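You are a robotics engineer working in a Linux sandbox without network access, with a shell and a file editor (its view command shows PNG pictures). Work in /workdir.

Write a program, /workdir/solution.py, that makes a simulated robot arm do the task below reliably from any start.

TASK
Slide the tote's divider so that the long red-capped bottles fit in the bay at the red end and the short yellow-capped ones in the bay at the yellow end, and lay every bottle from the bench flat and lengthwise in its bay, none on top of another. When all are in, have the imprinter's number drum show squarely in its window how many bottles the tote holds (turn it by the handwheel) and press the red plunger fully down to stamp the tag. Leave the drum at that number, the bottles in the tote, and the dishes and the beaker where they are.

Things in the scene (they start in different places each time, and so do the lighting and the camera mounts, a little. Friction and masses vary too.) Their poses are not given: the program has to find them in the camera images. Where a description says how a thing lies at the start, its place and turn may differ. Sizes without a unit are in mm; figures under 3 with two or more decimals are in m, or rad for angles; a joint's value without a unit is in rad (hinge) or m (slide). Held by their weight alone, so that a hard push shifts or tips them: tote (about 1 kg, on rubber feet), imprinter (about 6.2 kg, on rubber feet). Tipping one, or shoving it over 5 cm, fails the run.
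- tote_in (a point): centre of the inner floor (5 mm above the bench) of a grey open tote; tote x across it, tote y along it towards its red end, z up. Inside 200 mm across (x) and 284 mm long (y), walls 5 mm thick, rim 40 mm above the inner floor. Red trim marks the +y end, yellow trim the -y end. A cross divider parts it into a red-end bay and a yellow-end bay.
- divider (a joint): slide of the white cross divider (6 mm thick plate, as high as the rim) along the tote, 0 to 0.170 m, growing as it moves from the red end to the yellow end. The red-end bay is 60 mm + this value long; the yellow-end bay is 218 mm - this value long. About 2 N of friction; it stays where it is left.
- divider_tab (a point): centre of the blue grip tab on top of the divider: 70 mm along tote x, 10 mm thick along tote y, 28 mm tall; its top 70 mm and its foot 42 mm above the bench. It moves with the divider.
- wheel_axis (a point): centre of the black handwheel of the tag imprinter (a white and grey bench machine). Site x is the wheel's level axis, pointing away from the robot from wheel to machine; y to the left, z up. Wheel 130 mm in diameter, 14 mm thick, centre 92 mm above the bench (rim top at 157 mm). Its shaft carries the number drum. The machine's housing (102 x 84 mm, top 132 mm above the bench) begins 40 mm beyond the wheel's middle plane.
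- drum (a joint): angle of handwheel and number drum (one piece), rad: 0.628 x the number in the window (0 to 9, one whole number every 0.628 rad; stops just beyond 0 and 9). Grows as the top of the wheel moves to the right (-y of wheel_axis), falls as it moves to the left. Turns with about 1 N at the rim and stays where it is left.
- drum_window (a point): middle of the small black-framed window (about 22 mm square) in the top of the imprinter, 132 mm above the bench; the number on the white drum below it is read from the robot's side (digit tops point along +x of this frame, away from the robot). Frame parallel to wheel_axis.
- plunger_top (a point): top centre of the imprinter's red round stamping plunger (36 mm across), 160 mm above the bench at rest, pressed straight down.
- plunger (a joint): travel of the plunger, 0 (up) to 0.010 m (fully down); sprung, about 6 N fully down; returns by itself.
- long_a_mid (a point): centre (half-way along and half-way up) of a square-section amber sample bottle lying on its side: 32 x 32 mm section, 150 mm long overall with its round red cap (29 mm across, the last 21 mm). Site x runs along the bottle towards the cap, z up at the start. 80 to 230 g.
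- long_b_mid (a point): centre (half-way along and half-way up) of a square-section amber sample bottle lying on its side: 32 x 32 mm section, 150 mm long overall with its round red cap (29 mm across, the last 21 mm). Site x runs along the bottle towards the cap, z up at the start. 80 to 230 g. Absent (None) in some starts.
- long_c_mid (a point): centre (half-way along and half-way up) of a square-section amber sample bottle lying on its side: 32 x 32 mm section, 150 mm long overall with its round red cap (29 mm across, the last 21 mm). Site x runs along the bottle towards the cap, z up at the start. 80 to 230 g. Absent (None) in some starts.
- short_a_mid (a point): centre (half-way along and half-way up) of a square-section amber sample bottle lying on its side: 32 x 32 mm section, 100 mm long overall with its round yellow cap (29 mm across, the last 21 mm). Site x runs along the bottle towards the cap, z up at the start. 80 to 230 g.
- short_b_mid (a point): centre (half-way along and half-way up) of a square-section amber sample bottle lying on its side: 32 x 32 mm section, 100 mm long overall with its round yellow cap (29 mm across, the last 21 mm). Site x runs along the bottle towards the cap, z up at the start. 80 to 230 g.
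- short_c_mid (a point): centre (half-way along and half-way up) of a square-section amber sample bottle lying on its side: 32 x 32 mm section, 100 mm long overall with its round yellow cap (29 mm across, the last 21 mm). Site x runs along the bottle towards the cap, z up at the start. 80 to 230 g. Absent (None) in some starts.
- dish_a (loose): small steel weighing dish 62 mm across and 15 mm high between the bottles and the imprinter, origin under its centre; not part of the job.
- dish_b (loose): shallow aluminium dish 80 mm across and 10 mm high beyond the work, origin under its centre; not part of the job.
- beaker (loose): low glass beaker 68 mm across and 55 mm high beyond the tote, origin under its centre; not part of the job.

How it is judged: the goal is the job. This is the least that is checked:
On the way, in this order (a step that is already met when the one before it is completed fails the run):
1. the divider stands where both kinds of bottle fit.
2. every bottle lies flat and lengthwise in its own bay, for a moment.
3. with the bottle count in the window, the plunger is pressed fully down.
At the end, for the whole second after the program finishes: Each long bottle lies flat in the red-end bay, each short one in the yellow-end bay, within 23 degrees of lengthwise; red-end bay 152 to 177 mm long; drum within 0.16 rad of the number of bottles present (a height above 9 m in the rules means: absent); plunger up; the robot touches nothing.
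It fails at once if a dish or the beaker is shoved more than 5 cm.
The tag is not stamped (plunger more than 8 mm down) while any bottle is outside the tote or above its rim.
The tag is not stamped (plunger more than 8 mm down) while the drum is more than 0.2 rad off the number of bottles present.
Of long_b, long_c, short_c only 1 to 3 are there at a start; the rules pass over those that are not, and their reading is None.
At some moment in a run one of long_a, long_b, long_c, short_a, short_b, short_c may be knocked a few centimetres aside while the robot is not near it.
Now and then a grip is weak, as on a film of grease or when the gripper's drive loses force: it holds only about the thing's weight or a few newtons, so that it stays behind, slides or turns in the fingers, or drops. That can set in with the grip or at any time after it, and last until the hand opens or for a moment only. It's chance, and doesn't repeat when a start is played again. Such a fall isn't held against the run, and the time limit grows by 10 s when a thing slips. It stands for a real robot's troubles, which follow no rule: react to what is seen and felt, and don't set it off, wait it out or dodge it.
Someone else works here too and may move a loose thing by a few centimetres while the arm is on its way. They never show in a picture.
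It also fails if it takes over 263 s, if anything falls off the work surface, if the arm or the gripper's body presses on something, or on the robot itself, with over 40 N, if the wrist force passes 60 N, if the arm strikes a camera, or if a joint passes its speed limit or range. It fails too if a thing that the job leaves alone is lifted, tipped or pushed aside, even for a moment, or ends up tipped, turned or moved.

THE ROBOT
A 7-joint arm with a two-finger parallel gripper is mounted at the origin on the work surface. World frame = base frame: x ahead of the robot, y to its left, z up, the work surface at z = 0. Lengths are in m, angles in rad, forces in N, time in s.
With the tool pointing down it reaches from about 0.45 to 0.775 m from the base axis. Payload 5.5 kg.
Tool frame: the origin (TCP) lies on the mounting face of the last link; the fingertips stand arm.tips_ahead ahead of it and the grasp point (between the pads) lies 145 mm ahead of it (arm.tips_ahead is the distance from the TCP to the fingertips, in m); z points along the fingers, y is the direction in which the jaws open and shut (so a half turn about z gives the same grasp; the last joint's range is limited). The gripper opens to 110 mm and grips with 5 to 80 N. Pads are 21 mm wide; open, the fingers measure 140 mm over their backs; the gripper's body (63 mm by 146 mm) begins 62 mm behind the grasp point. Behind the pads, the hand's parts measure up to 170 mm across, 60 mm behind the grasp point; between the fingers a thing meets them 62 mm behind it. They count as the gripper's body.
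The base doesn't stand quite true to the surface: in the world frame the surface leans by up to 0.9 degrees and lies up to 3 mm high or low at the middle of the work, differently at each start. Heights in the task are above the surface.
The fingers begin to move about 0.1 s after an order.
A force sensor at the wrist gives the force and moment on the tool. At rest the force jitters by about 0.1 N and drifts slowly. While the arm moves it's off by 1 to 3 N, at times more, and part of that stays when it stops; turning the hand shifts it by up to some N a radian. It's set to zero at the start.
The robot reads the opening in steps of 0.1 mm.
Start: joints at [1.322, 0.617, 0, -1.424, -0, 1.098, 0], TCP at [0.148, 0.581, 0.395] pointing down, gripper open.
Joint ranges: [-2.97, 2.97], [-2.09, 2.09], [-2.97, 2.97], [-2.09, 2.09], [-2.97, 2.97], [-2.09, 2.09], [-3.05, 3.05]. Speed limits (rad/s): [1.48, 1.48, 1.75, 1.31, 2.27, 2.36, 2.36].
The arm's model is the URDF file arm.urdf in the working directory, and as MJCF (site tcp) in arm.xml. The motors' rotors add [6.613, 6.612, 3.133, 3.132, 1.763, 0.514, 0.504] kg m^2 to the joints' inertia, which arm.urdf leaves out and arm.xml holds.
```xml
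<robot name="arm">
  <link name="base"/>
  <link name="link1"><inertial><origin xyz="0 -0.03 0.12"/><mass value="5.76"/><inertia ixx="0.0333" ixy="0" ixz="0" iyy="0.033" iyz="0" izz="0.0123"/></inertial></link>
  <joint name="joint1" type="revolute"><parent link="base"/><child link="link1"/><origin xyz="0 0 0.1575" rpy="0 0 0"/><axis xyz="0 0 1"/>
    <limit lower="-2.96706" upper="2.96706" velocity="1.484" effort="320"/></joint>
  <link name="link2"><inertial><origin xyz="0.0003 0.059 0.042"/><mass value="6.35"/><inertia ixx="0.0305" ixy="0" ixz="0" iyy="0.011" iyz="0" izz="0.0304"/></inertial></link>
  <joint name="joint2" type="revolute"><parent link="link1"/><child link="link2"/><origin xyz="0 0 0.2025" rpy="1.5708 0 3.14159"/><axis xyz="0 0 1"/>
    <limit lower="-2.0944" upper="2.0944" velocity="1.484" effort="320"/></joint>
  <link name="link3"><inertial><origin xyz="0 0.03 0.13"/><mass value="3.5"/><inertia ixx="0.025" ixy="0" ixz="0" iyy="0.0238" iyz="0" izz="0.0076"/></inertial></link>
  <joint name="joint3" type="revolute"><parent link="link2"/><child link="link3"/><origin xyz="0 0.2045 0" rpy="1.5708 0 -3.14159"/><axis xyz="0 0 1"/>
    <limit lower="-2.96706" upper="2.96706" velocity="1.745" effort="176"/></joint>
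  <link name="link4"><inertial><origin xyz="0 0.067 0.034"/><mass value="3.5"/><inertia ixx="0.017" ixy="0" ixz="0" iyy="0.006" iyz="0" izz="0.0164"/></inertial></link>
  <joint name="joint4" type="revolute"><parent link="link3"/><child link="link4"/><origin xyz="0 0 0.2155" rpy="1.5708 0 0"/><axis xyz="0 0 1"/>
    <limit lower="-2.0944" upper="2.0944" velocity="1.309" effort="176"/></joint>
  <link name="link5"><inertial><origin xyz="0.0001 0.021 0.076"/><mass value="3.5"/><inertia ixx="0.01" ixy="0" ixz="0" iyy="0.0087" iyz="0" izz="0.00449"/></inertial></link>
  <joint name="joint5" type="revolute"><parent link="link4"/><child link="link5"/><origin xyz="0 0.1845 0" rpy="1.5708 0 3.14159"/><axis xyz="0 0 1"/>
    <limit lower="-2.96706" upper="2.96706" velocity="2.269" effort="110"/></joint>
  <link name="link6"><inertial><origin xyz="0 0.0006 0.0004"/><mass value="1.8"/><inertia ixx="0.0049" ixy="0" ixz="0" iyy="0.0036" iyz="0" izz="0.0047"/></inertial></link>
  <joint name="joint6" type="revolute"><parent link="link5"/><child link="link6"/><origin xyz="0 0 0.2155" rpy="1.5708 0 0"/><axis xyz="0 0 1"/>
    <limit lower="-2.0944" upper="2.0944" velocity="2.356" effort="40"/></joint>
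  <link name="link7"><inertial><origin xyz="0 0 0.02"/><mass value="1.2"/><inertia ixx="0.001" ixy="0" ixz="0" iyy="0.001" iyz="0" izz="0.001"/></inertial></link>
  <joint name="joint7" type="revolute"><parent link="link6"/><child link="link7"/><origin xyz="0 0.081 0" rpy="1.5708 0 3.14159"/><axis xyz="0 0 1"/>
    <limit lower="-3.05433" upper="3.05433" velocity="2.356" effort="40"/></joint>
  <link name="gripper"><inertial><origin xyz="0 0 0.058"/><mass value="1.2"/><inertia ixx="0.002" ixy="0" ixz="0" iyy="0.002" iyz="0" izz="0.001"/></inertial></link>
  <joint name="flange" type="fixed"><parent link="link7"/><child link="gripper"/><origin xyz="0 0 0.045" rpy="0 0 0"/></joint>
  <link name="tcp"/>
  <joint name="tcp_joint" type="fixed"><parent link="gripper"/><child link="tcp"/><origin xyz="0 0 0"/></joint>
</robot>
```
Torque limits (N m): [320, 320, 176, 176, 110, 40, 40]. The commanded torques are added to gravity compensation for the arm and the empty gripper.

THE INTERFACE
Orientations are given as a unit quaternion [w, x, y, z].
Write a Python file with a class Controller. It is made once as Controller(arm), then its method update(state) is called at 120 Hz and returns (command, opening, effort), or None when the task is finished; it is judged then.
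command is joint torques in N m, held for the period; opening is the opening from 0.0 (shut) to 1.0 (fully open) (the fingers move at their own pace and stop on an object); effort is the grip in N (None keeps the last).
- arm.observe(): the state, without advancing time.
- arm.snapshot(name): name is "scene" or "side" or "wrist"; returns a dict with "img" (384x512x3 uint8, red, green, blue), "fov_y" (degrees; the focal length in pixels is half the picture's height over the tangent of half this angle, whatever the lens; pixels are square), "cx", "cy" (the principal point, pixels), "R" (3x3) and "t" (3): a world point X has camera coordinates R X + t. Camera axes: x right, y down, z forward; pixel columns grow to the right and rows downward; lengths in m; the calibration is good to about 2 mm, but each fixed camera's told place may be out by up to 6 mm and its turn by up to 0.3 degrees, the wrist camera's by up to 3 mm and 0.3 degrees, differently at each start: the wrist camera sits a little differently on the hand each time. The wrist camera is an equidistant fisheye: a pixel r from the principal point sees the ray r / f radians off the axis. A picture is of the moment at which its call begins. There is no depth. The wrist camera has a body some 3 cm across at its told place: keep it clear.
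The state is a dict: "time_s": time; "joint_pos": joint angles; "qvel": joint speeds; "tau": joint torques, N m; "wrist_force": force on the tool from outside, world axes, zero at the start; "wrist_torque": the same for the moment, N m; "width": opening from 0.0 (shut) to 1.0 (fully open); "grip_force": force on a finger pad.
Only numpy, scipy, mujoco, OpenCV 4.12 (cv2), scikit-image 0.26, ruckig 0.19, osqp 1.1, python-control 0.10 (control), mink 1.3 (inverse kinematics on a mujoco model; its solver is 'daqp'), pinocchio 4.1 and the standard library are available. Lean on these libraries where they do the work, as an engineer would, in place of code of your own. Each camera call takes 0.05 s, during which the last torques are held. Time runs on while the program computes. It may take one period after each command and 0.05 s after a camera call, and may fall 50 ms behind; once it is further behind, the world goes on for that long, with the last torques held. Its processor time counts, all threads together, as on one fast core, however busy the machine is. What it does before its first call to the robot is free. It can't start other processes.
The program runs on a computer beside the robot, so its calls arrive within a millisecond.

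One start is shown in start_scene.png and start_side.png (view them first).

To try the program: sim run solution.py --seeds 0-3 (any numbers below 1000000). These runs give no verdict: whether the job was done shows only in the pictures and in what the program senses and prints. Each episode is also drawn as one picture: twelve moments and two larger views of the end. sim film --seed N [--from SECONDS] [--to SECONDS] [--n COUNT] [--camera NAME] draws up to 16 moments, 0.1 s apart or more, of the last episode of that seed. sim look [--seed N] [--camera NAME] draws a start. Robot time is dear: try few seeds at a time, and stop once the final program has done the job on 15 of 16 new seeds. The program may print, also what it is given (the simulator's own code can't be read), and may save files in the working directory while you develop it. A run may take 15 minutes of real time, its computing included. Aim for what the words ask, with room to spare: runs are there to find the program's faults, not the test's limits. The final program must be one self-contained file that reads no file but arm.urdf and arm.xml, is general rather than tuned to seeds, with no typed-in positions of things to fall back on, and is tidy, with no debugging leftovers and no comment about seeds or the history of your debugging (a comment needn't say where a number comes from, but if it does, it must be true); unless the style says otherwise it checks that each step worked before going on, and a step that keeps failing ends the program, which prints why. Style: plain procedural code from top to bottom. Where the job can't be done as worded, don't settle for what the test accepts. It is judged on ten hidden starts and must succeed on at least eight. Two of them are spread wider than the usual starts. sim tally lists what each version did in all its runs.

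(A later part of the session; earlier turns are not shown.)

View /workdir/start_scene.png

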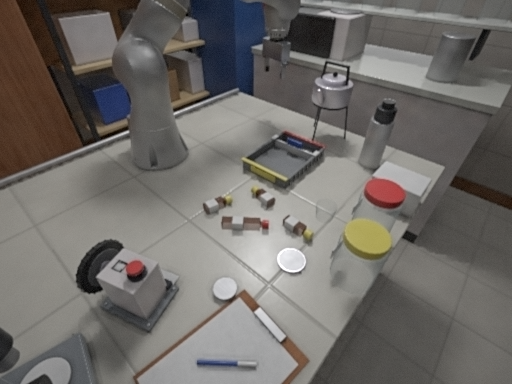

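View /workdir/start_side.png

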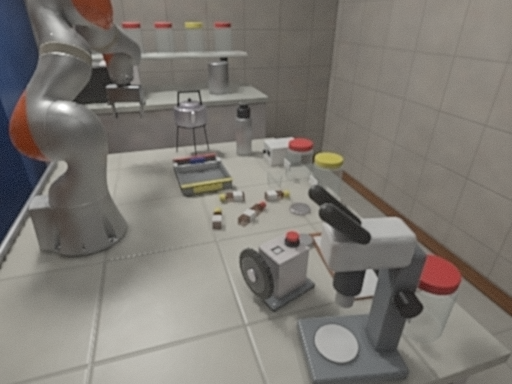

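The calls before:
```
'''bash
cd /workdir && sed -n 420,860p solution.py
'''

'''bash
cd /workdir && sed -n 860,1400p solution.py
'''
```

```text
    view.R = twist @ view.told_R @ lean
    view.t = twist @ (view.told_R @ lift + view.told_t) + calibration[3:6]


def project(view, points):
    """Pixels of bench points in the equidistant fisheye."""
    p = points @ view.R.T + view.t
    off_axis = np.hypot(p[..., 0], p[..., 1]) + 1e-9
    return p[..., :2] * (view.focal * np.arctan2(off_axis, p[..., 2]) / off_axis)[..., None] + view.centre


def back_project(view, pixels, height):
    """Bench points at the given height that are seen in these pixels."""
    offset = (pixels - view.centre) / view.focal
    angle = np.linalg.norm(offset, axis=1)
    rays = np.c_[offset * np.sinc(angle / np.pi)[:, None], np.cos(angle)] @ view.R
    eye = -view.t @ view.R
    return eye + rays * ((height - eye[2]) / np.minimum(rays[:, 2], -0.05))[:, None]


def outline(view, corners, spacing):
    """Points along the outline of a convex solid, and the direction of the outline at each."""
    p = corners @ view.R.T + view.t
    hull = cv2.convexHull((p[:, :2] / np.maximum(p[:, 2:], 1e-3)).astype(np.float32), returnPoints=False)[:, 0]
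    points, directions = [], []
    for a, b in zip(corners[hull], corners[np.roll(hull, -1)]):
        length = np.linalg.norm(b - a)
        count = max(1, round(length / spacing))
        points.append(a + np.outer((np.arange(count) + 0.5) / count, b - a))
        directions.append(np.tile((b - a) / length, (count, 1)))
    return np.vstack(points), np.vstack(directions)


def make_view(shot, hand, opening, calibration):
    """Turn a wrist picture into colour maps and a mask of what the hand does not hide."""
    height, width = shot["img"].shape[:2]
    view = SimpleNamespace(told_R=np.array(shot["R"]), told_t=np.array(shot["t"]),
                           centre=np.array([shot["cx"], shot["cy"]]),
                           focal=height / 2 / np.tan(np.radians(shot["fov_y"]) / 2))
    aim(view, calibration)

    # Most of any picture is grey, which gives the white balance.
    samples = shot["img"][::6, ::6].reshape(-1, 3) + 1.0
    gain = np.median(samples.mean(axis=1, keepdims=True) / samples, axis=0) * 128 / np.median(samples)
    red, green, blue = cv2.split(cv2.GaussianBlur(shot["img"] * gain.astype(np.float32), (0, 0), 0.6))
    grey = (red + green + blue) / 3
    view.contrast = {"red": red - green, "yellow": green - blue, "blue": blue - red,
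                     "amber": red - blue - 0.3 * grey, "label": blue - red + 0.3 * grey, "dark": -0.6 * grey}
    view.colour = {"red": ramp(red - green - 1.5 * (green - blue), 26, 42), "blue": ramp(blue - red, 20, 40),
                   "yellow": ramp(green - blue - 0.6 * (red - green), 10, 20), "dark": ramp(grey, 110, 70)}
    view.colour["amber"] = (ramp((red - green) / (grey + 15), 0.04, 0.08)
                            * (1 - view.colour["red"]) * (1 - view.colour["yellow"]))

    view.clear = np.zeros((height, width), np.uint8)
    view.clear[5:-5, 5:-5] = 1
    parts = [grid((-0.033, 0.033), (-0.076, 0.076), (0.075, 0.11))]
    parts += [grid((-0.012, 0.012), side * (opening / 2 + np.array([-0.001, FINGER_THICKNESS + 0.001])),
                   (-FINGER_TIP, 0.076)) for side in (-1, 1)]
    mask_out(view, hand, parts, 2)
    return view


def mask_out(view, pose, solids, margin):
    """Leave out the pixels of these convex solids, and a margin round them."""
    for corners in solids:
        rim = np.round(project(view, outline(view, to_bench(pose, corners), 0.01)[0])).astype(np.int32)
        cv2.fillPoly(view.clear, [rim], 0)
        cv2.polylines(view.clear, [rim], True, 0, 2 * margin)


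def mask_tote(views, tote, tab):
    """Leave out the tote's rim and divider, whose colours and edges would be taken for a bottle's."""
    solids = [grid((-0.1, 0.1), (tab - 0.003, tab + 0.003), [TOTE_RIM]),
              grid((-0.035, 0.035), (tab - 0.005, tab + 0.005), (TOTE_RIM, TAB_TOP))]
    for side in (-1, 1):
        solids.append(grid((side * 0.1, side * 0.108), (-0.15, 0.15), [TOTE_RIM]))
        solids.append(grid((-0.108, 0.108), (side * 0.1395, side * 0.1533), (TOTE_RIM, 0.048)))
    for view in views:
        mask_out(view, tote, solids, 1)


def lookup(image, pixels):
    """Nearest-pixel values; points outside the picture take the value at its border."""
    columns = np.clip(pixels[..., 0] + 0.5, 0, image.shape[1] - 1).astype(int)
    rows = np.clip(pixels[..., 1] + 0.5, 0, image.shape[0] - 1).astype(int)
    return image[rows, columns]


# ---------------------------------------------------------------- finding things

def match(views, model, poses):
    """How well the model's colours agree with the views at each pose: 1 at best, 0 where unseen."""
    axes = attitude(poses).transpose(0, 2, 1)
    score = np.zeros(len(poses))
    for colour, points, weight in model.probes:
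        placed = points @ axes + poses[:, None, :3]
        agree = seen = 0
        for view in views:
            pixels = project(view, placed)
            clear = lookup(view.clear, pixels)
            agree = agree + clear * lookup(view.colour[colour], pixels)
            seen = seen + clear
        # Probes that no view shows count against a pose only if they are many.
        counted = np.maximum((seen > 0).sum(axis=1), 0.7 * len(points))
        score += weight * (agree / np.maximum(seen, 1)).sum(axis=1) / counted
    return score


def guesses(views, model, height):
    """Level poses at this height that put the model's anchor on a patch of its colour."""
    colour, anchor = model.anchor
    cell, yaws = 0.008, np.arange(0, 2 * np.pi, 0.1)
    spots = []
    for view in views:
        rows, columns = np.nonzero((view.colour[colour] > 0.8) & (view.clear > 0))
        spots.append(back_project(view, np.c_[columns, rows], height + anchor[2]))
    spots = np.vstack(spots)
    spots = spots[(np.hypot(spots[:, 0], spots[:, 1]) < 0.9) & (spots[:, 0] > 0.1)]
    spots = np.unique(np.round(spots[:, :2] / cell), axis=0) * cell
    poses = np.zeros((len(spots), len(yaws), 6))
    poses[..., 3] = yaws
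    poses[..., :2] = spots[:, None]
    poses = poses.reshape(-1, 6)
    if len(poses):
        poses[:, :3] += (0, 0, height + anchor[2]) - attitude(poses) @ anchor
    return poses


def find_edges(view, model, pose, reach):
    """Search up to `reach` pixels across the model's outlines for the colour edges that belong to them.

    Returns the outline points (model frame), their outward normals and the pixels where the edges are.
    """
    steps = np.arange(-reach - 1, reach + 1.1, 0.5)
    found = []
    for colour, corners in model.solids:
        corners = to_bench(pose, corners)
        points, directions = outline(view, corners, 0.005)
        pixels = project(view, points)
        normals = (project(view, points + 1e-4 * directions) - pixels)[:, ::-1] * (1, -1)
        normals /= np.linalg.norm(normals, axis=1, keepdims=True) + 1e-12
        line = pixels[:, None] + steps[:, None] * normals[:, None]
        profile = map_coordinates(view.contrast[colour], [line[..., 1], line[..., 0]], order=1, mode="nearest")
        fall = profile[:, :-4] - profile[:, 4:]
        offsets = steps[2:-2]
        best = np.argmax(fall * (1 - 0.4 * (offsets / reach) ** 2), axis=1)
        strength = fall[np.arange(len(best)), best]
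        peak = np.maximum(fall - 0.5 * strength[:, None], 0) * (np.abs(offsets - offsets[best, None]) <= 1.5)
        offset = peak @ offsets / (peak.sum(axis=1) + 1e-9)
        edge = pixels + offset[:, None] * normals
        good = (strength > 12) & (lookup(view.clear, pixels) > 0) & (lookup(view.clear, edge) > 0)
        points = to_local(pose, points)
        if colour in ("amber", "label"):
            good &= (points[:, 0] < model.label[0] + 1e-4) | (points[:, 0] > model.label[1] - 1e-4)
        found.append(np.c_[points, normals, edge][good])
    return np.split(np.vstack(found), [3, 5], axis=1)


def edge_errors(view, pose, edges):
    points, normals, pixels = edges
    return np.sum((project(view, to_bench(pose, points)) - pixels) * normals, axis=1)


def tempered(errors, scale):
    """Errors whose squares are the Cauchy loss, so that stray edges count for little."""
    return scale * np.sign(errors) * np.sqrt(np.log1p((errors / scale) ** 2))


def fit(views, model, pose, spread, reaches=(7, 4, 2.5)):
    """Refine a pose on the edges in the views. Returns it and the number of edge points that agree."""
    start, change = pose, np.zeros(6)
    for reach in reaches:
        edges = [(view, find_edges(view, model, pose, reach)) for view in views]
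        edges = [(view, found) for view, found in edges if len(found[0])]

        def errors(x):
            parts = [tempered(edge_errors(view, start + x * spread, found), reach / 3) for view, found in edges]
            return np.concatenate(parts + [x])

        result = least_squares(errors, change, x_scale="jac", max_nfev=5)
        change = result.x
        pose = start + change * spread
    return pose, int(np.sum(np.abs(result.fun[:-6]) < 0.7))


def locate(views, model, name, poses):
    """The best of the possible poses of a thing that stands on the bench, refined."""
    scores = match(views, model, poses) if len(poses) else [0]
    if max(scores) < 0.5:
        raise Failure(f"the {name} is not in the pictures")
    return fit(views, model, poses[np.argmax(scores)], ON_BENCH)[0]


def calibrate(views, things):
    """Fit the camera's mount, the bench plane and the level (model, pose) things together."""
    poses = np.array([pose for _, pose in things])
    calibration = np.zeros(9)
    for reach in (5, 3, 2):
        edges = []
        for view in views:
            found = [find_edges(view, model, pose, reach) for (model, _), pose in zip(things, poses)]
            owners = np.repeat(np.arange(len(things)), [len(points) for points, _, _ in found])
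            edges.append((view, owners, *map(np.vstack, zip(*found))))

        def errors(x):
            poses[:, [0, 1, 3]] = x[9:].reshape(-1, 3)
            axes, parts = attitude(poses), [x[:9] / CALIBRATION_SPREAD]
            for view, owners, points, normals, pixels in edges:
                aim(view, x[:9])
                placed = np.einsum("nij,nj->ni", axes[owners], points) + poses[owners, :3]
                parts.append(tempered(np.sum((project(view, placed) - pixels) * normals, axis=1), reach / 3))
            return np.concatenate(parts)

        start = np.r_[calibration, poses[:, [0, 1, 3]].ravel()]
        x = least_squares(errors, start, x_scale="jac", max_nfev=5).x
        calibration = x[:9]
        errors(x)
    return calibration, poses


def axis_points(bottle, count=9):
    return to_bench(bottle.pose, grid(np.linspace(-0.4, 0.4, count) * BOTTLE_LENGTH[bottle.colour], [0], [0]))


def overlaps(bottle, others):
    """Whether this detection takes up much the same space as one of the others."""
    mine = axis_points(bottle)
    for other in others:
        distance = np.linalg.norm(mine[:, None] - axis_points(other, 17), axis=2).min(axis=1)
        if np.mean(distance < 0.022) > 0.3 or distance[-1] < 0.012:
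            return True
    return False


def in_tote(tote, pose):
    return bool(np.all(np.abs(to_local(tote, pose[:3])[:2]) < (TOTE_HALF_WIDTH, TOTE_HALF_LENGTH)))


def fit_bottle(views, colour, guess, tote):
    """A bottle near this pose. It is taken to lie flat unless raised or tilted it fits clearly better."""
    model = BOTTLES[colour]
    free, free_edges = fit(views, model, guess, ANY_WAY)
    level = BOTTLE_WIDTH / 2 + TOTE_FLOOR * in_tote(tote, free)
    nearly_flat = abs(free[2] - level) < 0.006 and abs(free[4]) < 0.1
    start = free if nearly_flat else guess
    lying, lying_edges = fit(views, model, pose_of(*start[:2], level, start[3]), ON_BENCH)
    flat = nearly_flat or lying_edges > 0.8 * free_edges or free[2] < level - 0.003
    pose, edges = (lying, lying_edges) if flat else (free, free_edges)
    return SimpleNamespace(colour=colour, pose=pose, flat=flat, edges=edges, score=match(views, model, pose[None])[0])


def examine_bottle(views, colour, pose, tote):
    """Refine a guess at a bottle; if it fits badly, search among raised and tilted poses too."""
    bottle = fit_bottle(views, colour, pose, tote)
    if bottle.flat and bottle.score > 0.8:
        return bottle
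    rng, spread = np.random.default_rng(0), np.array([0.012, 0.012, 0.02, 0.2, 0.35, 0])
    for _ in range(7):
        trials = pose + spread * rng.standard_normal((300, 6))
        trials[:, 2] = np.clip(trials[:, 2], 0.014, 0.09)
        elite = trials[np.argsort(match(views, BOTTLES[colour], trials))[-20:]]
        pose, spread = elite.mean(axis=0), 0.3 * spread + 0.8 * elite.std(axis=0)
    return max(bottle, fit_bottle(views, colour, pose, tote), key=lambda b: b.score * b.edges)


def find_bottles(views, tote):
    """All bottles in the views."""
    candidates = []
    for view, (colour, model) in product(views, BOTTLES.items()):
        poses = guesses([view], model, 0.018)
        if not len(poses):
            continue
        scores = match([view], model, poses)
        caps = poses[:, :3] + attitude(poses) @ model.anchor[1]
        while scores.max() > 0.5:
            best = np.argmax(scores)
            candidates.append(SimpleNamespace(colour=colour, pose=poses[best], score=scores[best]))
            scores[np.linalg.norm(caps - caps[best], axis=1) < 0.028] = 0
    bottles, tried = [], []
    for candidate in sorted(candidates, key=lambda c: -c.score):
        if overlaps(candidate, [b for b in bottles + tried if b.colour == candidate.colour]):
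            continue
        tried.append(candidate)
        bottle = examine_bottle(views, candidate.colour, candidate.pose, tote)
        if bottle.score > 0.65 and not overlaps(bottle, bottles):
            bottles.append(bottle)
    return bottles


def rim_scores(views, plane, radius, height):
    """For each point of a grid with 2 mm cells, how well a circle about it at this height follows edges."""
    directions, seen = 0, 0
    for view in views:
        pixels = project(view, np.dstack([plane, np.full(plane.shape[:2], height)])).astype(np.float32)
        flat = cv2.remap(view.contrast["dark"], pixels, None, cv2.INTER_LINEAR)
        slope = cv2.Sobel(flat, -1, 1, 0) + 1j * cv2.Sobel(flat, -1, 0, 1)
        clear = lookup(view.clear, pixels)
        # Squaring doubles the edge's angle, so that light and dark rims count alike.
        directions = directions + clear * slope ** 2 / (np.abs(slope) ** 2 + 100)
        seen = seen + clear
    offsets = np.arange(-25, 26) * 0.002
    spokes = offsets + 1j * offsets[:, None]
    rim = np.exp(-((np.abs(spokes) - radius) / 0.0015) ** 2)
    kernel = rim / rim.sum() * np.exp(-2j * np.angle(spokes))
    return fftconvolve(directions / np.maximum(seen, 1), kernel, mode="same").real


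def find_round_things(views, kinds, middle, extent, known):
    """Those of the dishes and the beaker that are seen in a square of the bench, as obstacles."""
    offsets = np.arange(-extent, extent, 0.002)
    plane = np.dstack(np.meshgrid(middle[0] + offsets, middle[1] + offsets))
    things = []
    for radius, height, least_score in kinds:
        score = rim_scores(views, plane, radius, height)
        for row, column in peak_local_max(score, min_distance=15, threshold_abs=least_score, num_peaks=3):
            if distances(np.array([*plane[row, column], 0.005]), known + things).min() > radius - 0.008:
                # The dishes can be taken for one another, so both count as the higher one.
                top = max(height, DISHES[1][1])
                things.append(obstacle(pose_of(*plane[row, column]), (0, 0), (0, 0), (0, top), radius + 0.002))
    return things


def digit_strip(along, angles):
    """Ink of the drum's seven-segment digits, at distances along its axis and angles round it."""
    half_width, half_height = DIGIT_HALF_SIZE
    segments = {"a": (1, 1, -1, 1), "g": (0, 0, -1, 1), "d": (-1, -1, -1, 1), "f": (0, 1, 1, 1),
                "e": (-1, 0, 1, 1), "b": (0, 1, -1, -1), "c": (-1, 0, -1, -1)}
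    ink = np.zeros((len(along), len(angles)))
    for number, lit in enumerate("abcdef bc abdeg abcdg bcfg acdfg acdefg abc abcdefg abcdfg".split()):
        left = (angles - number * DRUM_STEP) * DRUM_RADIUS
        for low, high, first, last in (segments[name] for name in lit):
            dx = along - np.clip(along, low * half_height, high * half_height)
            dy = left - np.clip(left, first * half_width, last * half_width)
            ink = np.maximum(ink, ramp(np.hypot(dx[:, None], dy), 0.0016, 0.0009))
    return ink.astype(np.float32)


def without_shadows(pictures):
    """Take out what is common to a row or a column, as the window's shadows are, and scale to length 1."""
    pictures = pictures - pictures.mean(axis=-1, keepdims=True)
    pictures = pictures - pictures.mean(axis=-2, keepdims=True)
    return pictures / (np.linalg.norm(pictures, axis=(-2, -1), keepdims=True) + 1e-6)


def read_drum(view, imprinter):
    """The drum's angle, and by how much this reading fits better than that of any other number."""
    step, half = 0.0125, 19
    along = np.arange(-22, 23) * 0.0005
    x, angle = np.meshgrid(along[2:-2], np.arange(-half, half + 1) * step, indexing="ij")
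    surface = np.dstack([WINDOW[0] + x, DRUM_RADIUS * np.sin(angle), AXLE_HEIGHT + DRUM_RADIUS * np.cos(angle)])
    pixels = project(view, to_bench(imprinter, surface)).astype(np.float32)
    darkness = -np.log(1 - cv2.remap(view.contrast["dark"], pixels, None, cv2.INTER_LINEAR))
    angles = np.arange(-0.15 - half * step, 9 * DRUM_STEP + 0.15 + half * step, step)
    expected = np.lib.stride_tricks.sliding_window_view(digit_strip(along, angles), darkness.shape)
    scores = np.sum(without_shadows(expected) * without_shadows(darkness), axis=(2, 3)).max(axis=0)
    readings = angles[half:-half]
    best = readings[np.argmax(scores)]
    return best, scores.max() - scores[np.abs(readings - best) > 0.2].max()


# ---------------------------------------------------------------- clearances

def obstacle(pose, xs, ys, zs, rounding=0.0):
    """A box with these extents in the frame of a pose, grown sideways by a rounding radius."""
    low, high = np.sort([xs, ys, zs]).T
    return SimpleNamespace(centre=to_bench(pose, (low + high) / 2), axes=attitude(pose),
                           half=(high - low) / 2, rounding=rounding)


def distances(points, obstacles):
    """Signed distance of every point from each obstacle; the obstacles make the first axis."""
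    result = []
    for box in obstacles:
        x, y, z = np.moveaxis(np.abs((points - box.centre) @ box.axes) - box.half, -1, 0)
        sideways = np.sqrt(np.maximum(x, 0) ** 2 + np.maximum(y, 0) ** 2) + np.minimum(np.maximum(x, y), 0)
        result.append(np.maximum(sideways - box.rounding, z))
    return np.array(result)


def place_points(poses, points):
    return points @ attitude(poses).transpose(0, 2, 1) + poses[:, None, :3]


def hand_points(opening):
    """Points on the fingers, the hand's body and the camera, in the hand frame."""
    finger = opening / 2 + np.array([0, 0.5, 1]) * FINGER_THICKNESS
    return np.vstack([grid((-0.0105, 0, 0.0105), np.r_[finger, -finger], (-FINGER_TIP, 0.015)),
                      grid((-0.032, 0.032), np.linspace(-0.085, 0.085, 7), [0.060]),
                      grid([0], (-0.085, 0.085), [0.060]),
                      grid((-0.032, 0.032), (-0.075, 0.075), [0.12]),
                      grid((0.055, 0.092), (-0.043, -0.005), [0.107])])


def bottle_points(colour):
    end, side = BOTTLE_LENGTH[colour] / 2, BOTTLE_WIDTH / 2
    return grid(np.linspace(-end, end, 7), (-side, 0, side), (-side, 0))


def bottle_obstacle(bottle):
    end, side = BOTTLE_LENGTH[bottle.colour] / 2, (-BOTTLE_WIDTH / 2, BOTTLE_WIDTH / 2)
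    return obstacle(bottle.pose, (-end, end), side, side)


def fixtures(scene):
    """The tote, its divider and the imprinter as obstacles."""
    tote, machine, tab = scene.tote, scene.imprinter, scene.tab
    boxes = [obstacle(tote, (-0.1, 0.1), (tab - 0.003, tab + 0.003), (0, TOTE_RIM)),
             obstacle(tote, (-0.035, 0.035), (tab - 0.005, tab + 0.005), (0.042, 0.070)),
             obstacle(machine, (-0.012, 0.04), (-0.066, 0.066), (0, 0.128)),
             obstacle(machine, (-0.012, 0.012), (-0.052, 0.052), (0, 0.158)),
             obstacle(machine, (0.04, 0.142), (-0.043, 0.043), (0, HOUSING_TOP)),
             obstacle(machine, (0.025, 0.158), (-0.06, 0.06), (0, 0.016)),
             obstacle(machine, (0.08, 0.145), (0, 0.082), (0, 0.035)),
             obstacle(machine, (PLUNGER[0], PLUNGER[0]), (0, 0), (0, PLUNGER[2]), 0.022)]
    for side in (-1, 1):
        boxes.append(obstacle(tote, (side * TOTE_HALF_WIDTH, side * 0.109), (-0.15, 0.15), (0, TOTE_RIM)))
        boxes.append(obstacle(tote, (-0.108, 0.108), (side * 0.140, side * 0.153), (0, 0.048)))
    return boxes


def obstacles_in(scene, but=None):
    return fixtures(scene) + [bottle_obstacle(b) for b in scene.bottles if b is not but]


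def gaps_to(points, obstacles):
    """Least distance of each set of points from each obstacle near them: (obstacles, sets)."""
    middle = points.mean(axis=(0, 1))
    extent = np.linalg.norm(points - middle, axis=-1).max()
    near = [box for box, gap in zip(obstacles, distances(middle, obstacles)) if gap < extent + 0.01]
    return distances(points, near).min(axis=-1) if near else np.ones((1, len(points)))


def lifted_clear(pose, obstacles):
    """The pose, lifted as far as the open hand needs to be clear of the obstacles."""
    poses = pose + grid([0], [0], np.arange(0, 0.1, 0.01), [0], [0], [0])
    clear = gaps_to(place_points(poses, hand_points(MAX_OPENING)), obstacles).min(axis=0) > 0.015
    return poses[np.argmax(clear)] if clear.any() else poses[-1]


def crowding(gaps, wanted):
    """Cost of having less than the wanted gaps."""
```

```text
    """Cost of having less than the wanted gaps."""
    return np.sum((np.maximum(wanted - gaps, 0) / 0.004) ** 2, axis=0)


# ---------------------------------------------------------------- choosing grasps and places

def bay_limits(scene, colour):
    """Extent of a colour's bay along the tote."""
    return (scene.tab + 0.003, TOTE_HALF_LENGTH) if colour == "red" else (-TOTE_HALF_LENGTH, scene.tab - 0.003)


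def is_stowed(scene, bottle):
    """Whether a bottle lies flat and lengthwise on the floor of its own bay."""
    x, y, _, yaw, _, _ = compose(invert(scene.tote), bottle.pose)
    low, high = bay_limits(scene, bottle.colour)
    inset = BOTTLE_LENGTH[bottle.colour] / 2 - 0.008
    return (bottle.flat and abs(x) < TOTE_HALF_WIDTH and low + inset < y < high - inset
            and abs(wrap(yaw - np.pi / 2, np.pi)) < 0.26)


def plan_grasp(scene, bottle):
    """The grasp across the bottle that has room, and is closest to upright, deep and central."""
    obstacles = obstacles_in(scene, bottle) + scene.round_things
    end = BOTTLE_LENGTH[bottle.colour] / 2
    frame = bottle.pose * (1, 1, 1, 1, 1, 0)
    along = BALANCE_POINT + np.arange(-4, 5) * 0.012
    relative = grid(along[(along > -end + 0.01) & (along < end - 0.035)], [0], (0.002, 0.013), (0, np.pi),
                    (-0.4, -0.25, -0.12, 0, 0.12, 0.25, 0.4), (-0.3, -0.2, -0.1, 0, 0.1, 0.2, 0.3))
    poses = compose(frame, relative)
    usable = within_reach(poses)
    if not usable.any():
        raise Failure(f"a {bottle.colour}-capped bottle lies out of reach")
    relative, poses = relative[usable], poses[usable]
    camera = place_points(poses, np.array([[0.09, -0.024, 0.126]]))[:, 0]
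    cost = (130 * np.abs(relative[:, 0] - BALANCE_POINT) + 200 * relative[:, 2] + 6 * np.abs(relative[:, 4])
            + 12 * np.abs(relative[:, 5]) + 3 * np.abs(poses[:, 4]) + 0.25 * np.abs(wrist_turn(poses))
            + 100 * np.maximum(np.hypot(camera[:, 0], camera[:, 1]) - 0.78, 0))
    best = None
    for opening, narrowness in ((0.052, 0), (0.044, 1), (0.039, 3)):
        hopeful = np.flatnonzero(cost + narrowness < (best.cost if best else np.inf))
        if not len(hopeful):
            break
        # Nothing may be caught between the pads and the bottle either.
        closing = grid([0], np.outer((-1, 1), np.arange(0.0175, opening / 2, 0.004)).ravel(), [0])
        points = place_points(poses[hopeful], np.vstack([hand_points(opening), closing]))
        gaps = gaps_to(points, obstacles)
        above_floor = points[..., 2].min(axis=1) - TOTE_FLOOR * in_tote(scene.tote, bottle.pose)
        total = cost[hopeful] + narrowness + crowding(gaps, 0.009) + 4 * crowding(above_floor[None], 0.005)
        i = np.argmin(total)
        if best is None or total[i] < best.cost:
            best = SimpleNamespace(pose=poses[hopeful[i]], opening=opening, cost=total[i], gap=gaps[:, i].min())
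    return best


def plan_place(scene, bottle, held):
    """Hand pose that lays the bottle, which has the pose `held` in the hand, in a free part of its bay."""
    low, high = bay_limits(scene, bottle.colour)
    across = np.unique(np.r_[SLOTS, np.arange(-0.064, 0.065, 0.004)])
    relative = grid(across, [(low + high) / 2], [TOTE_FLOOR + BOTTLE_WIDTH / 2], (-np.pi / 2, np.pi / 2), [0],
                    (-0.28, -0.21, -0.14, -0.07, 0, 0.07, 0.14, 0.21, 0.28))
    relative[:, 2] += np.abs(relative[:, 5]) * BOTTLE_WIDTH / 2
    poses = compose(compose(scene.tote, relative), invert(held))
    usable = within_reach(poses)
    if not usable.any():
        raise Failure(f"the {bottle.colour} bay is out of reach")
    relative, poses = relative[usable], poses[usable]
    gaps = gaps_to(place_points(poses, hand_points(RELEASE_OPENING)), obstacles_in(scene, bottle))
    neighbours = [bottle_obstacle(b) for b in scene.bottles if b is not bottle]
    gaps = np.vstack([gaps, gaps_to(place_points(poses, to_bench(held, bottle_points(bottle.colour))), neighbours)])
    off_slot = np.abs(relative[:, :1] - SLOTS).min(axis=1)
    camera_to_red_end = np.sin(poses[:, 3] - scene.tote[3]) > 0
    cost = (4 * crowding(gaps, 0.004) + 150 * off_slot + 10 * np.abs(relative[:, 5]) + 0.3 * camera_to_red_end
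            - 2 * np.abs(relative[:, 0]))
    i = np.argmin(cost)
    return SimpleNamespace(pose=poses[i], gap=gaps[:, i].min())


def next_bottle(scene):
    """The bottle to move next and a grasp for it, or None when all are stowed."""
    choices = []
    for bottle in scene.bottles:
        if not is_stowed(scene, bottle):
            grasp = plan_grasp(scene, bottle)
            # Those that have room go first, and of these the ones that lie on or in the way of others.
            rank = (grasp.gap < 0, bottle.flat, not in_tote(scene.tote, bottle.pose), grasp.gap < 0.005,
                    bottle.colour != "red", np.linalg.norm(bottle.pose[:2] - scene.tote[:2]))
            choices.append((rank, bottle, grasp))
    if not choices:
        return None
    _, bottle, grasp = min(choices, key=lambda choice: choice[0])
    laid = [b for b in scene.bottles if b.colour == bottle.colour and is_stowed(scene, b)]
    if laid and plan_place(scene, bottle, pose_of()).gap < 0:
        # A bottle that fell into its bay takes up the room of two, so it is laid properly first.
        bottle = max(laid, key=lambda b: np.abs(to_local(scene.tote, axis_points(b))[:, :1] - SLOTS).max(axis=0).min())
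        grasp = plan_grasp(scene, bottle)
    return bottle, grasp


# ---------------------------------------------------------------- looking round

def survey_pose(azimuth, radius, twist=0.0):
    return pose_of(radius * np.cos(azimuth), radius * np.sin(azimuth), SURVEY_HEIGHT, azimuth + twist)


def over_tote(scene, twist=0.0, height=0.21, along=0.0):
    pose = compose(scene.tote, pose_of(0, along, height, outward_yaw(scene.tote) + twist))
    return compose(pose, pose_of(x=-0.025, y=0.015))


def outward_yaw(tote):
    """Yaw of a hand, relative to the tote, with its jaws along the tote and its camera on the far side."""
    return 0 if abs(wrist_turn(tote)) < np.pi / 2 else np.pi


def axle_yaw(imprinter):
    """Yaw of a hand, relative to the imprinter, with its jaws along the axle.

    The camera is on the left, over the open bench, if the last joint's range allows.
    """
    return np.pi / 2 if abs(wrist_turn(imprinter) + np.pi / 2) < WRIST_TURN_LIMIT - 0.05 else -np.pi / 2


def over_window(scene):
    pose = compose(scene.imprinter, pose_of(WINDOW[0], 0, 0.195, axle_yaw(scene.imprinter)))
    return compose(pose, pose_of(x=-0.035, y=0.024))


def look_from(robot, poses, obstacles):
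    robot.opening = MAX_OPENING
    views = []
    for pose in poses:
        yield from go_to(robot, pose, obstacles)
        views.append((yield from look(robot)))
    return views


def find_tab(views, tote):
    """Position of the divider along the tote."""
    poses = compose(tote, grid([0], np.arange(-0.096, 0.085, 0.002), [0], [0], [0], [0]))
    return locate(views, TAB, "divider's tab", poses)


def update_tote(scene, views):
    """Find the tote and its divider again; a bump may have shifted them."""
    shifts, turns = np.arange(-0.048, 0.049, 0.006), np.arange(-0.3, 0.31, 0.05)
    scene.tote = locate(views, TOTE, "tote", compose(scene.tote, grid(shifts, shifts, [0], turns, [0], [0])))
    try:
        scene.tab = to_local(scene.tote, find_tab(views, scene.tote)[:3])[1]
    except Failure:
        print("The divider's tab is hidden, perhaps by a fallen bottle.")


def take_census(scene, bottles):
    """Keep the most bottles of each colour that were seen at once. Returns whether all are seen now."""
    seen = {colour: sum(b.colour == colour for b in bottles) for colour in BOTTLES}
    scene.census = {colour: min(max(seen[colour], scene.census[colour]), len(SLOTS)) for colour in BOTTLES}
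    return seen == scene.census


def explore(robot):
    """Find the tote and the imprinter, and calibrate the camera and the bench plane on them."""
    sweep = [survey_pose(*place) for place in ((0.55, 0.52), (0.18, 0.58), (-0.15, 0.5), (-0.48, 0.57), (-0.8, 0.5))]
    views = yield from look_from(robot, sweep, [])
    scene = SimpleNamespace(bottles=[], round_things=[], census=dict(FEWEST), views=[])
    scene.tote = locate(views[:3], TOTE, "tote", guesses(views[:3], TOTE, 0))
    scene.imprinter = locate(views[2:], IMPRINTER, "imprinter", guesses(views[2:], IMPRINTER, 0))
    scene.tab = 0
    aside = compose(scene.imprinter, pose_of(0.05, 0.1, 0.25, np.pi / 3))
    poses = [over_window(scene), aside, over_tote(scene, 1.4, 0.2), over_tote(scene, -1.4, 0.2),
             over_tote(scene, 0, 0.16)]
    views += yield from look_from(robot, poses, fixtures(scene))
    tote, imprinter = fit(views, TOTE, scene.tote, ON_BENCH)[0], fit(views, IMPRINTER, scene.imprinter, ON_BENCH)[0]
    things = [(TOTE, tote), (TAB, find_tab(views, tote)), (IMPRINTER, imprinter)]
    bottles = find_bottles(views[:len(sweep)], tote)
    take_census(scene, bottles)
    things += [(BOTTLES[b.colour], pose_of(*b.pose[:2], BOTTLE_WIDTH / 2, b.pose[3])) for b in bottles]
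    robot.calibration, (scene.tote, tab, scene.imprinter, *_) = calibrate(views, things)
    scene.tab = to_local(scene.tote, tab[:3])[1]
    yield from feel_height(robot, scene, views[-1])
    return scene


def feel_height(robot, scene, downward_view):
    """Touch the top of the divider's tab, and correct the height of both the bench and the camera."""
    touching = compose(scene.tote, pose_of(0, scene.tab, TAB_TOP + FINGER_TIP, outward_yaw(scene.tote)))
    robot.opening = 0
    yield from go_to(robot, touching + pose_of(z=0.015), fixtures(scene))
    yield from set_jaws(robot, 0, 20)
    if (yield from move_straight(robot, touching - pose_of(z=0.012), 0.015, 5)):
        raise Failure("the divider's tab is not felt where it was seen")
    error = hand_pose(robot, True)[2] - touching[2]
    yield from move_straight(robot, touching + pose_of(z=0.015), 0.2)
    robot.calibration[8] += error
    robot.calibration[3:6] -= error * downward_view.R[:, 2]


def survey(robot, scene, thorough):
    """Find all the bottles. Looks again, and more widely, while any that was seen before is missing."""
    for twist in (0, 0, 0.7, -0.7):
        poses = [over_tote(scene, twist, along=along) for along in (0.035, -0.085)]
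        left = [b.pose[:2] for b in scene.bottles if not in_tote(scene.tote, b.pose)]
        if thorough:
            poses += [survey_pose(*place, twist) for place in ((0.18, 0.47), (-0.05, 0.62), (-0.43, 0.49))]
        elif left:
            x, y = np.mean(left, axis=0)
            poses.append(survey_pose(np.arctan2(y, x), np.clip(np.hypot(x, y) - 0.03, 0.46, 0.62)))
        scene.views = yield from look_from(robot, poses, obstacles_in(scene))
        update_tote(scene, scene.views)
        mask_tote(scene.views, scene.tote, scene.tab)
        scene.bottles = find_bottles(scene.views, scene.tote)
        if thorough:
            scene.round_things = find_round_things(scene.views, DISHES + [BEAKER], (0.5, 0), 0.4, obstacles_in(scene))
        # A bottle that is not lying flat may well be hiding the missing one, and is dealt with first.
        if take_census(scene, scene.bottles) or thorough and not all(b.flat for b in scene.bottles):
            return
        thorough = True
    raise Failure(f"{len(scene.bottles)} bottles are in sight where there should be {sum(scene.census.values())}")


# ---------------------------------------------------------------- the divider

def divider_is_set(scene):
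    return abs(scene.tab - TAB_GOAL) < 0.004


def slide_divider(robot, scene):
    """Pinch the tab lightly and slide it to its goal, giving way so that the tote is not lifted."""
    grip, goal = (compose(scene.tote, pose_of(0, y, 0.063, outward_yaw(scene.tote))) for y in (scene.tab, TAB_GOAL))
    robot.opening = 0.04
    yield from go_to(robot, raised(grip, 0.1), obstacles_in(scene))
    yield from set_jaws(robot, 0.04)
    if (yield from move_straight(robot, grip, 0.05, 8)):
        free_force = robot.force.copy()
        if 0.005 < (yield from set_jaws(robot, 0, 6)) < 0.015:
            yield from move_straight(robot, goal, 0.05, 7, free_force=free_force)
        yield from set_jaws(robot, 0.04)
    yield from move_straight(robot, raised(hand_pose(robot), CARRY_HEIGHT), 0.15)


def set_divider(robot, scene):
    for _ in range(4):
        yield from slide_divider(robot, scene)
        update_tote(scene, (yield from look_from(robot, [over_tote(scene, along=0.035)], obstacles_in(scene))))
        if divider_is_set(scene):
            return
    raise Failure("the divider does not stay where both kinds of bottle fit")


# ---------------------------------------------------------------- the bottles

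def look_closely(robot, scene, target, yaw):
    """Refine the target's pose from just above it. Returns False if it, or a neighbour, has been moved."""
    obstacles = obstacles_in(scene)
    hover = lifted_clear(pose_of(*target.pose[:2], target.pose[2] + 0.11, yaw), obstacles)
    view, = yield from look_from(robot, [hover], obstacles)
    mask_tote([view], scene.tote, scene.tab)
    scene.round_things += find_round_things([view], DISHES, target.pose, 0.16, obstacles)
    if target.flat and not in_tote(scene.tote, target.pose):
        target.pose, _ = fit([view], BOTTLES[target.colour], target.pose, ON_BENCH, (10, 5, 2.5))
    else:
        again = examine_bottle([view] + scene.views, target.colour, target.pose, scene.tote)
        target.pose, target.flat = again.pose, again.flat
    for bottle in scene.bottles:
        near = np.linalg.norm(bottle.pose[:3] - target.pose[:3]) < 0.15 and not in_tote(scene.tote, bottle.pose)
        if bottle is target or near and lookup(view.clear, project(view, axis_points(bottle))).all():
            if match([view], BOTTLES[bottle.colour], bottle.pose[None])[0] < 0.65 * bottle.score:
                return False
    return True


def is_holding(robot):
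    return jaw_gap(robot) > BOTTLE_WIDTH - 0.006


def edges_in_hand(robot, colour, held):
    """How many edge points of the gripped bottle are seen where its pose in the hand puts them."""
    view = yield from look(robot)
    expected = compose(hand_pose(robot), held)
    errors = edge_errors(view, expected, find_edges(view, BOTTLES[colour], expected, 8))
    return np.sum(np.abs(errors) < 2.5)


def pick(robot, scene, bottle, grasp):
    """Grip the bottle and lift it.

    Returns its pose in the hand as gripped and whether it has turned since, or None if it stayed behind.
    """
    robot.opening = grasp.opening
    yield from go_to(robot, compose(grasp.pose, pose_of(z=0.05)), obstacles_in(scene))
    yield from set_jaws(robot, grasp.opening)
    yield from move_straight(robot, grasp.pose, 0.05, 6)
    hand = hand_pose(robot)
    lifted = raised(hand + pose_of(z=0.05), CARRY_HEIGHT)
    if hand[2] > grasp.pose[2] + 0.006 or abs((yield from set_jaws(robot, 0, 45)) - BOTTLE_WIDTH) > 0.004:
        yield from set_jaws(robot, grasp.opening)
        yield from move_straight(robot, lifted, 0.1)
        return None
    # The pads centre the bottle and square it up.
    held = compose(invert(hand), bottle.pose) * (1, 0, 1, 1, 1, 0)
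    held[3] = np.pi * round(held[3] / np.pi)
    before = yield from edges_in_hand(robot, bottle.colour, held)
    yield from move_straight(robot, lifted, 0.15, 30)
    after = yield from edges_in_hand(robot, bottle.colour, held)
    return (held, after < max(5, 0.55 * before)) if is_holding(robot) else None


def place(robot, scene, bottle, held, askew):
    """Carry the gripped bottle to its bay and set it down. Returns False if it fell on the way."""
    def dropped():
        return not is_holding(robot)

    spot = plan_place(scene, bottle, held).pose
    obstacles, load = obstacles_in(scene, bottle), to_bench(held, bottle_points(bottle.colour))
    # A bottle that hangs askew needs more height, whether that was seen or is felt as a bump.
    if askew or not (yield from travel(robot, raised(spot, CARRY_HEIGHT), obstacles, 0.4, 9, dropped, load)):
        if not dropped():
            print("A bottle may have turned in the fingers, so it is carried higher.")
            yield from move_straight(robot, raised(hand_pose(robot), 0.19), 0.15)
            if not (yield from travel(robot, raised(spot, 0.19), obstacles, 0.3, 15, dropped, load)) and not dropped():
                raise Failure("the hand ran into something on its way to the tote")
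    if not dropped():
        robot.effort = 25
        free_torque = np.array(robot.state["wrist_torque"])
        yield from move_straight(robot, spot + pose_of(z=0.007), 0.06, 6, dropped)
        if hand_pose(robot)[2] < spot[2] + 0.0075:
            yield from move_straight(robot, spot - pose_of(z=0.004), 0.02, 4, dropped)
        elif not dropped():
            lever = BOTTLE_LENGTH[bottle.colour] / 2 + abs(held[0])
            yield from lay_over(robot, spot, lever, robot.state["wrist_torque"] - free_torque)
    delivered = is_holding(robot)
    yield from set_jaws(robot, RELEASE_OPENING)
    yield from move_straight(robot, raised(hand_pose(robot), CARRY_HEIGHT), 0.15)
    return delivered


def lay_over(robot, spot, lever, contact_torque):
    """Finish setting down a bottle that touched early with one end: swing it level about that end."""
    height = hand_pose(robot)[2] - spot[2]
    tilt = np.arcsin(min(1, height / (lever - BOTTLE_WIDTH / 2)))
    along, across, _ = attitude(spot).T
    low_end = -np.copysign(1, contact_torque @ across) * along
    poses = [spot + pose_of(*(lever - 0.012) * (1 - np.cos(angle)) * low_end)
             + pose_of(z=height * np.sin(angle) / np.sin(tilt)) for angle in np.linspace(tilt, 0, 8)]
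    yield from move_straight(robot, hand_pose(robot) + pose_of(z=0.006), 0.05)
    yield from move_straight(robot, poses[0] + pose_of(z=0.006), 0.05, 5)
    yield from move_straight(robot, poses[0], 0.03, 5)
    yield from set_jaws(robot, 0, 5)
    yield from follow(robot, poses, 0.05, 12, lambda: not is_holding(robot))


def drag_clear(robot, scene, bottle):
    """Press the shut fingers on a bottle that they can't get round, and slide it towards more room."""
    obstacles = obstacles_in(scene, bottle) + scene.round_things
    end = BOTTLE_LENGTH[bottle.colour] / 2
    moved = bottle.pose + np.c_[ring(0.026), np.zeros((16, 3))]
    body = gaps_to(place_points(moved, grid(np.linspace(-end, end, 7), (-0.016, 0.016), [-0.008])), obstacles)
    fingers = gaps_to(place_points(moved, grid((-0.02, 0, 0.02), (-0.04, -0.03, 0.03, 0.04), [0])), obstacles)
    shift = moved[np.argmin(10 * crowding(body, 0.002) + crowding(fingers, 0.009))] - bottle.pose
    presses = compose(bottle.pose * (1, 1, 1, 1, 1, 0),
                      grid([-0.012], [0], [BOTTLE_WIDTH / 2 + FINGER_TIP], np.arange(4) * np.pi / 2, [0], [0]))
    room = gaps_to(place_points(presses, hand_points(0)), obstacles)
    press = presses[np.argmin(crowding(room, 0.005) + np.abs(wrist_turn(presses)) + 100 * ~within_reach(presses))]
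    robot.opening = 0
    yield from go_to(robot, press + pose_of(z=0.05), obstacles)
    yield from set_jaws(robot, 0, 20)
    yield from move_straight(robot, press + pose_of(z=0.006), 0.05, 6)
    pressing = robot.force + (0, 0, 10)
    yield from move_straight(robot, press - pose_of(z=0.01), 0.015, 8)
    yield from move_straight(robot, hand_pose(robot) + shift, 0.04, 20, free_force=pressing)
    yield from move_straight(robot, raised(hand_pose(robot), CARRY_HEIGHT), 0.2)


def move_bottle(robot, scene, bottle, grasp):
    """One try at getting a bottle into its bay. Returns whether all went as planned."""
    was_stowed = is_stowed(scene, bottle)
    if not (yield from look_closely(robot, scene, bottle, grasp.pose[3])):
        print("A bottle is no longer where it was seen.")
        return False
    if is_stowed(scene, bottle) and not was_stowed:
        return False
    grasp = plan_grasp(scene, bottle)
    if grasp.gap < 0:
        print("There is no room for the fingers beside a bottle, so it is slid aside.")
        yield from drag_clear(robot, scene, bottle)
        return False
    grip = yield from pick(robot, scene, bottle, grasp)
    if grip is None or not (yield from place(robot, scene, bottle, *grip)):
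        print("The fingers did not get or keep hold of a bottle.")
        return False
    scene.bottles = [b for b in scene.bottles if b is not bottle]
    return True


def stow_bottles(robot, scene, thorough):
    """Move bottles until a survey shows them all in their bays, with the divider still in place."""
    just_slid = False
    for _ in range(16):
        yield from survey(robot, scene, thorough)
        choice = next_bottle(scene)
        # A bottle may be what blocks the divider, so tries at the two take turns.
        just_slid = not divider_is_set(scene) and not (just_slid and choice)
        if just_slid:
            print("The divider has been knocked out of place.")
            yield from slide_divider(robot, scene)
        elif choice:
            went_well = yield from move_bottle(robot, scene, *choice)
            # The whole bench is searched after a mishap, and when no bottle is known to be left on it.
            thorough = not went_well or all(is_stowed(scene, b) for b in scene.bottles)
        else:
            return
    raise Failure("the bottles and the divider are still not all in place after many tries")


# ---------------------------------------------------------------- the imprinter

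def look_at_drum(robot, scene):
    views = yield from look_from(robot, [over_window(scene)], obstacles_in(scene))
    poses = compose(scene.imprinter, grid(*[np.arange(-0.008, 0.009, 0.004)] * 2, [0], [0], [0], [0]))
    scene.imprinter = locate(views, IMPRINTER, "imprinter", poses)
    return read_drum(views[0], scene.imprinter)


def turn_wheel(robot, scene, angle):
    """Turn the handwheel in strokes: pinch the rim, swing about the axle, let go and swing back."""
    on_rim = pose_of(z=0.06, yaw=axle_yaw(scene.imprinter))
    strokes = int(np.ceil(abs(angle) / 0.64))
    stroke = angle / strokes
    # The hand leans towards the open middle of the bench as far as its reach allows.
    for lean in (-0.25, -0.125, 0, 0.125, 0.25):
        rolls = lean * abs(stroke) + np.linspace(-0.5, 0.5, 7) * stroke
        forward = compose(compose(scene.imprinter, grid([0], [0], [AXLE_HEIGHT], [0], [0], rolls)), on_rim)
        if wrist_distance(forward).min() > WRIST_REACH[0]:
            break
    robot.opening = 0.034
    yield from go_to(robot, compose(forward[0], pose_of(z=0.04)), obstacles_in(scene))
    yield from set_jaws(robot, 0.034)
    going = yield from move_straight(robot, forward[0], 0.05, 8)
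    for count in range(strokes):
        if going and count:
            going = yield from follow(robot, forward[::-1], 0.2, 10)
        if going:
            free_force = robot.force.copy()
            gap = yield from set_jaws(robot, 0, 10)
            going = gap > 0.007 and (yield from follow(robot, forward, 0.05, 15, free_force=free_force))
            yield from set_jaws(robot, 0.034)
    yield from move_straight(robot, compose(hand_pose(robot), pose_of(z=0.045)), 0.2)


def set_drum(robot, scene, number):
    for _ in range(7):
        angle, margin = yield from look_at_drum(robot, scene)
        error, off_centre = number * DRUM_STEP - angle, wrap(angle, DRUM_STEP)
        if margin < 0.04 and abs(off_centre) > 0.08:
            # Parts of digits can look alike, so a doubtful one is first brought fully into the window.
            yield from turn_wheel(robot, scene, -off_centre)
        elif abs(error) > 0.045:
            yield from turn_wheel(robot, scene, error)
        elif margin > 0.02:
            return
    raise Failure(f"the drum does not clearly show {number}")


def stamp(robot, scene):
    """Press the plunger with the shut fingers until it is felt to bottom out."""
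    touching = compose(scene.imprinter, pose_of(*PLUNGER + (0, 0, FINGER_TIP), axle_yaw(scene.imprinter)))
    for _ in range(3):
        robot.opening = 0
        yield from go_to(robot, touching + pose_of(z=0.02), obstacles_in(scene))
        yield from set_jaws(robot, 0, 20)
        yield from move_straight(robot, touching + pose_of(z=0.004), 0.04, 8)
        yield from hold(robot, 0.1)
        stopped = not (yield from move_straight(robot, touching - pose_of(z=0.018), 0.015, 14))
        depth = touching[2] - hand_pose(robot, True)[2]
        yield from hold(robot, 0.4)
        yield from move_straight(robot, touching + pose_of(z=0.025), 0.08)
        if stopped and depth > 0.007:
            return
    raise Failure("the plunger does not go fully down")


# ---------------------------------------------------------------- the job

def job(robot):
    try:
        scene = yield from explore(robot)
        yield from set_divider(robot, scene)
        yield from stow_bottles(robot, scene, thorough=True)
        yield from set_drum(robot, scene, len(scene.bottles))
        # Setting the drum takes a while, so the tote and the count are checked once more.
        yield from stow_bottles(robot, scene, thorough=False)
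        yield from set_drum(robot, scene, len(scene.bottles))
        yield from stamp(robot, scene)
        yield from stow_bottles(robot, scene, thorough=False)
        print(f"Done: {len(scene.bottles)} bottles stowed and the tag stamped.")
    except Failure as reason:
        print(f"Stopped: {reason}.")
    yield from hold(robot, 0.3)


class Controller:
    def __init__(self, arm):
        self.robot = make_robot(arm)
        self.steps = job(self.robot)

    def update(self, state):
        self.robot.state = state
        torque = next(self.steps, None)
        return None if torque is None else (torque, self.robot.opening / MAX_OPENING, self.robot.effort)
```

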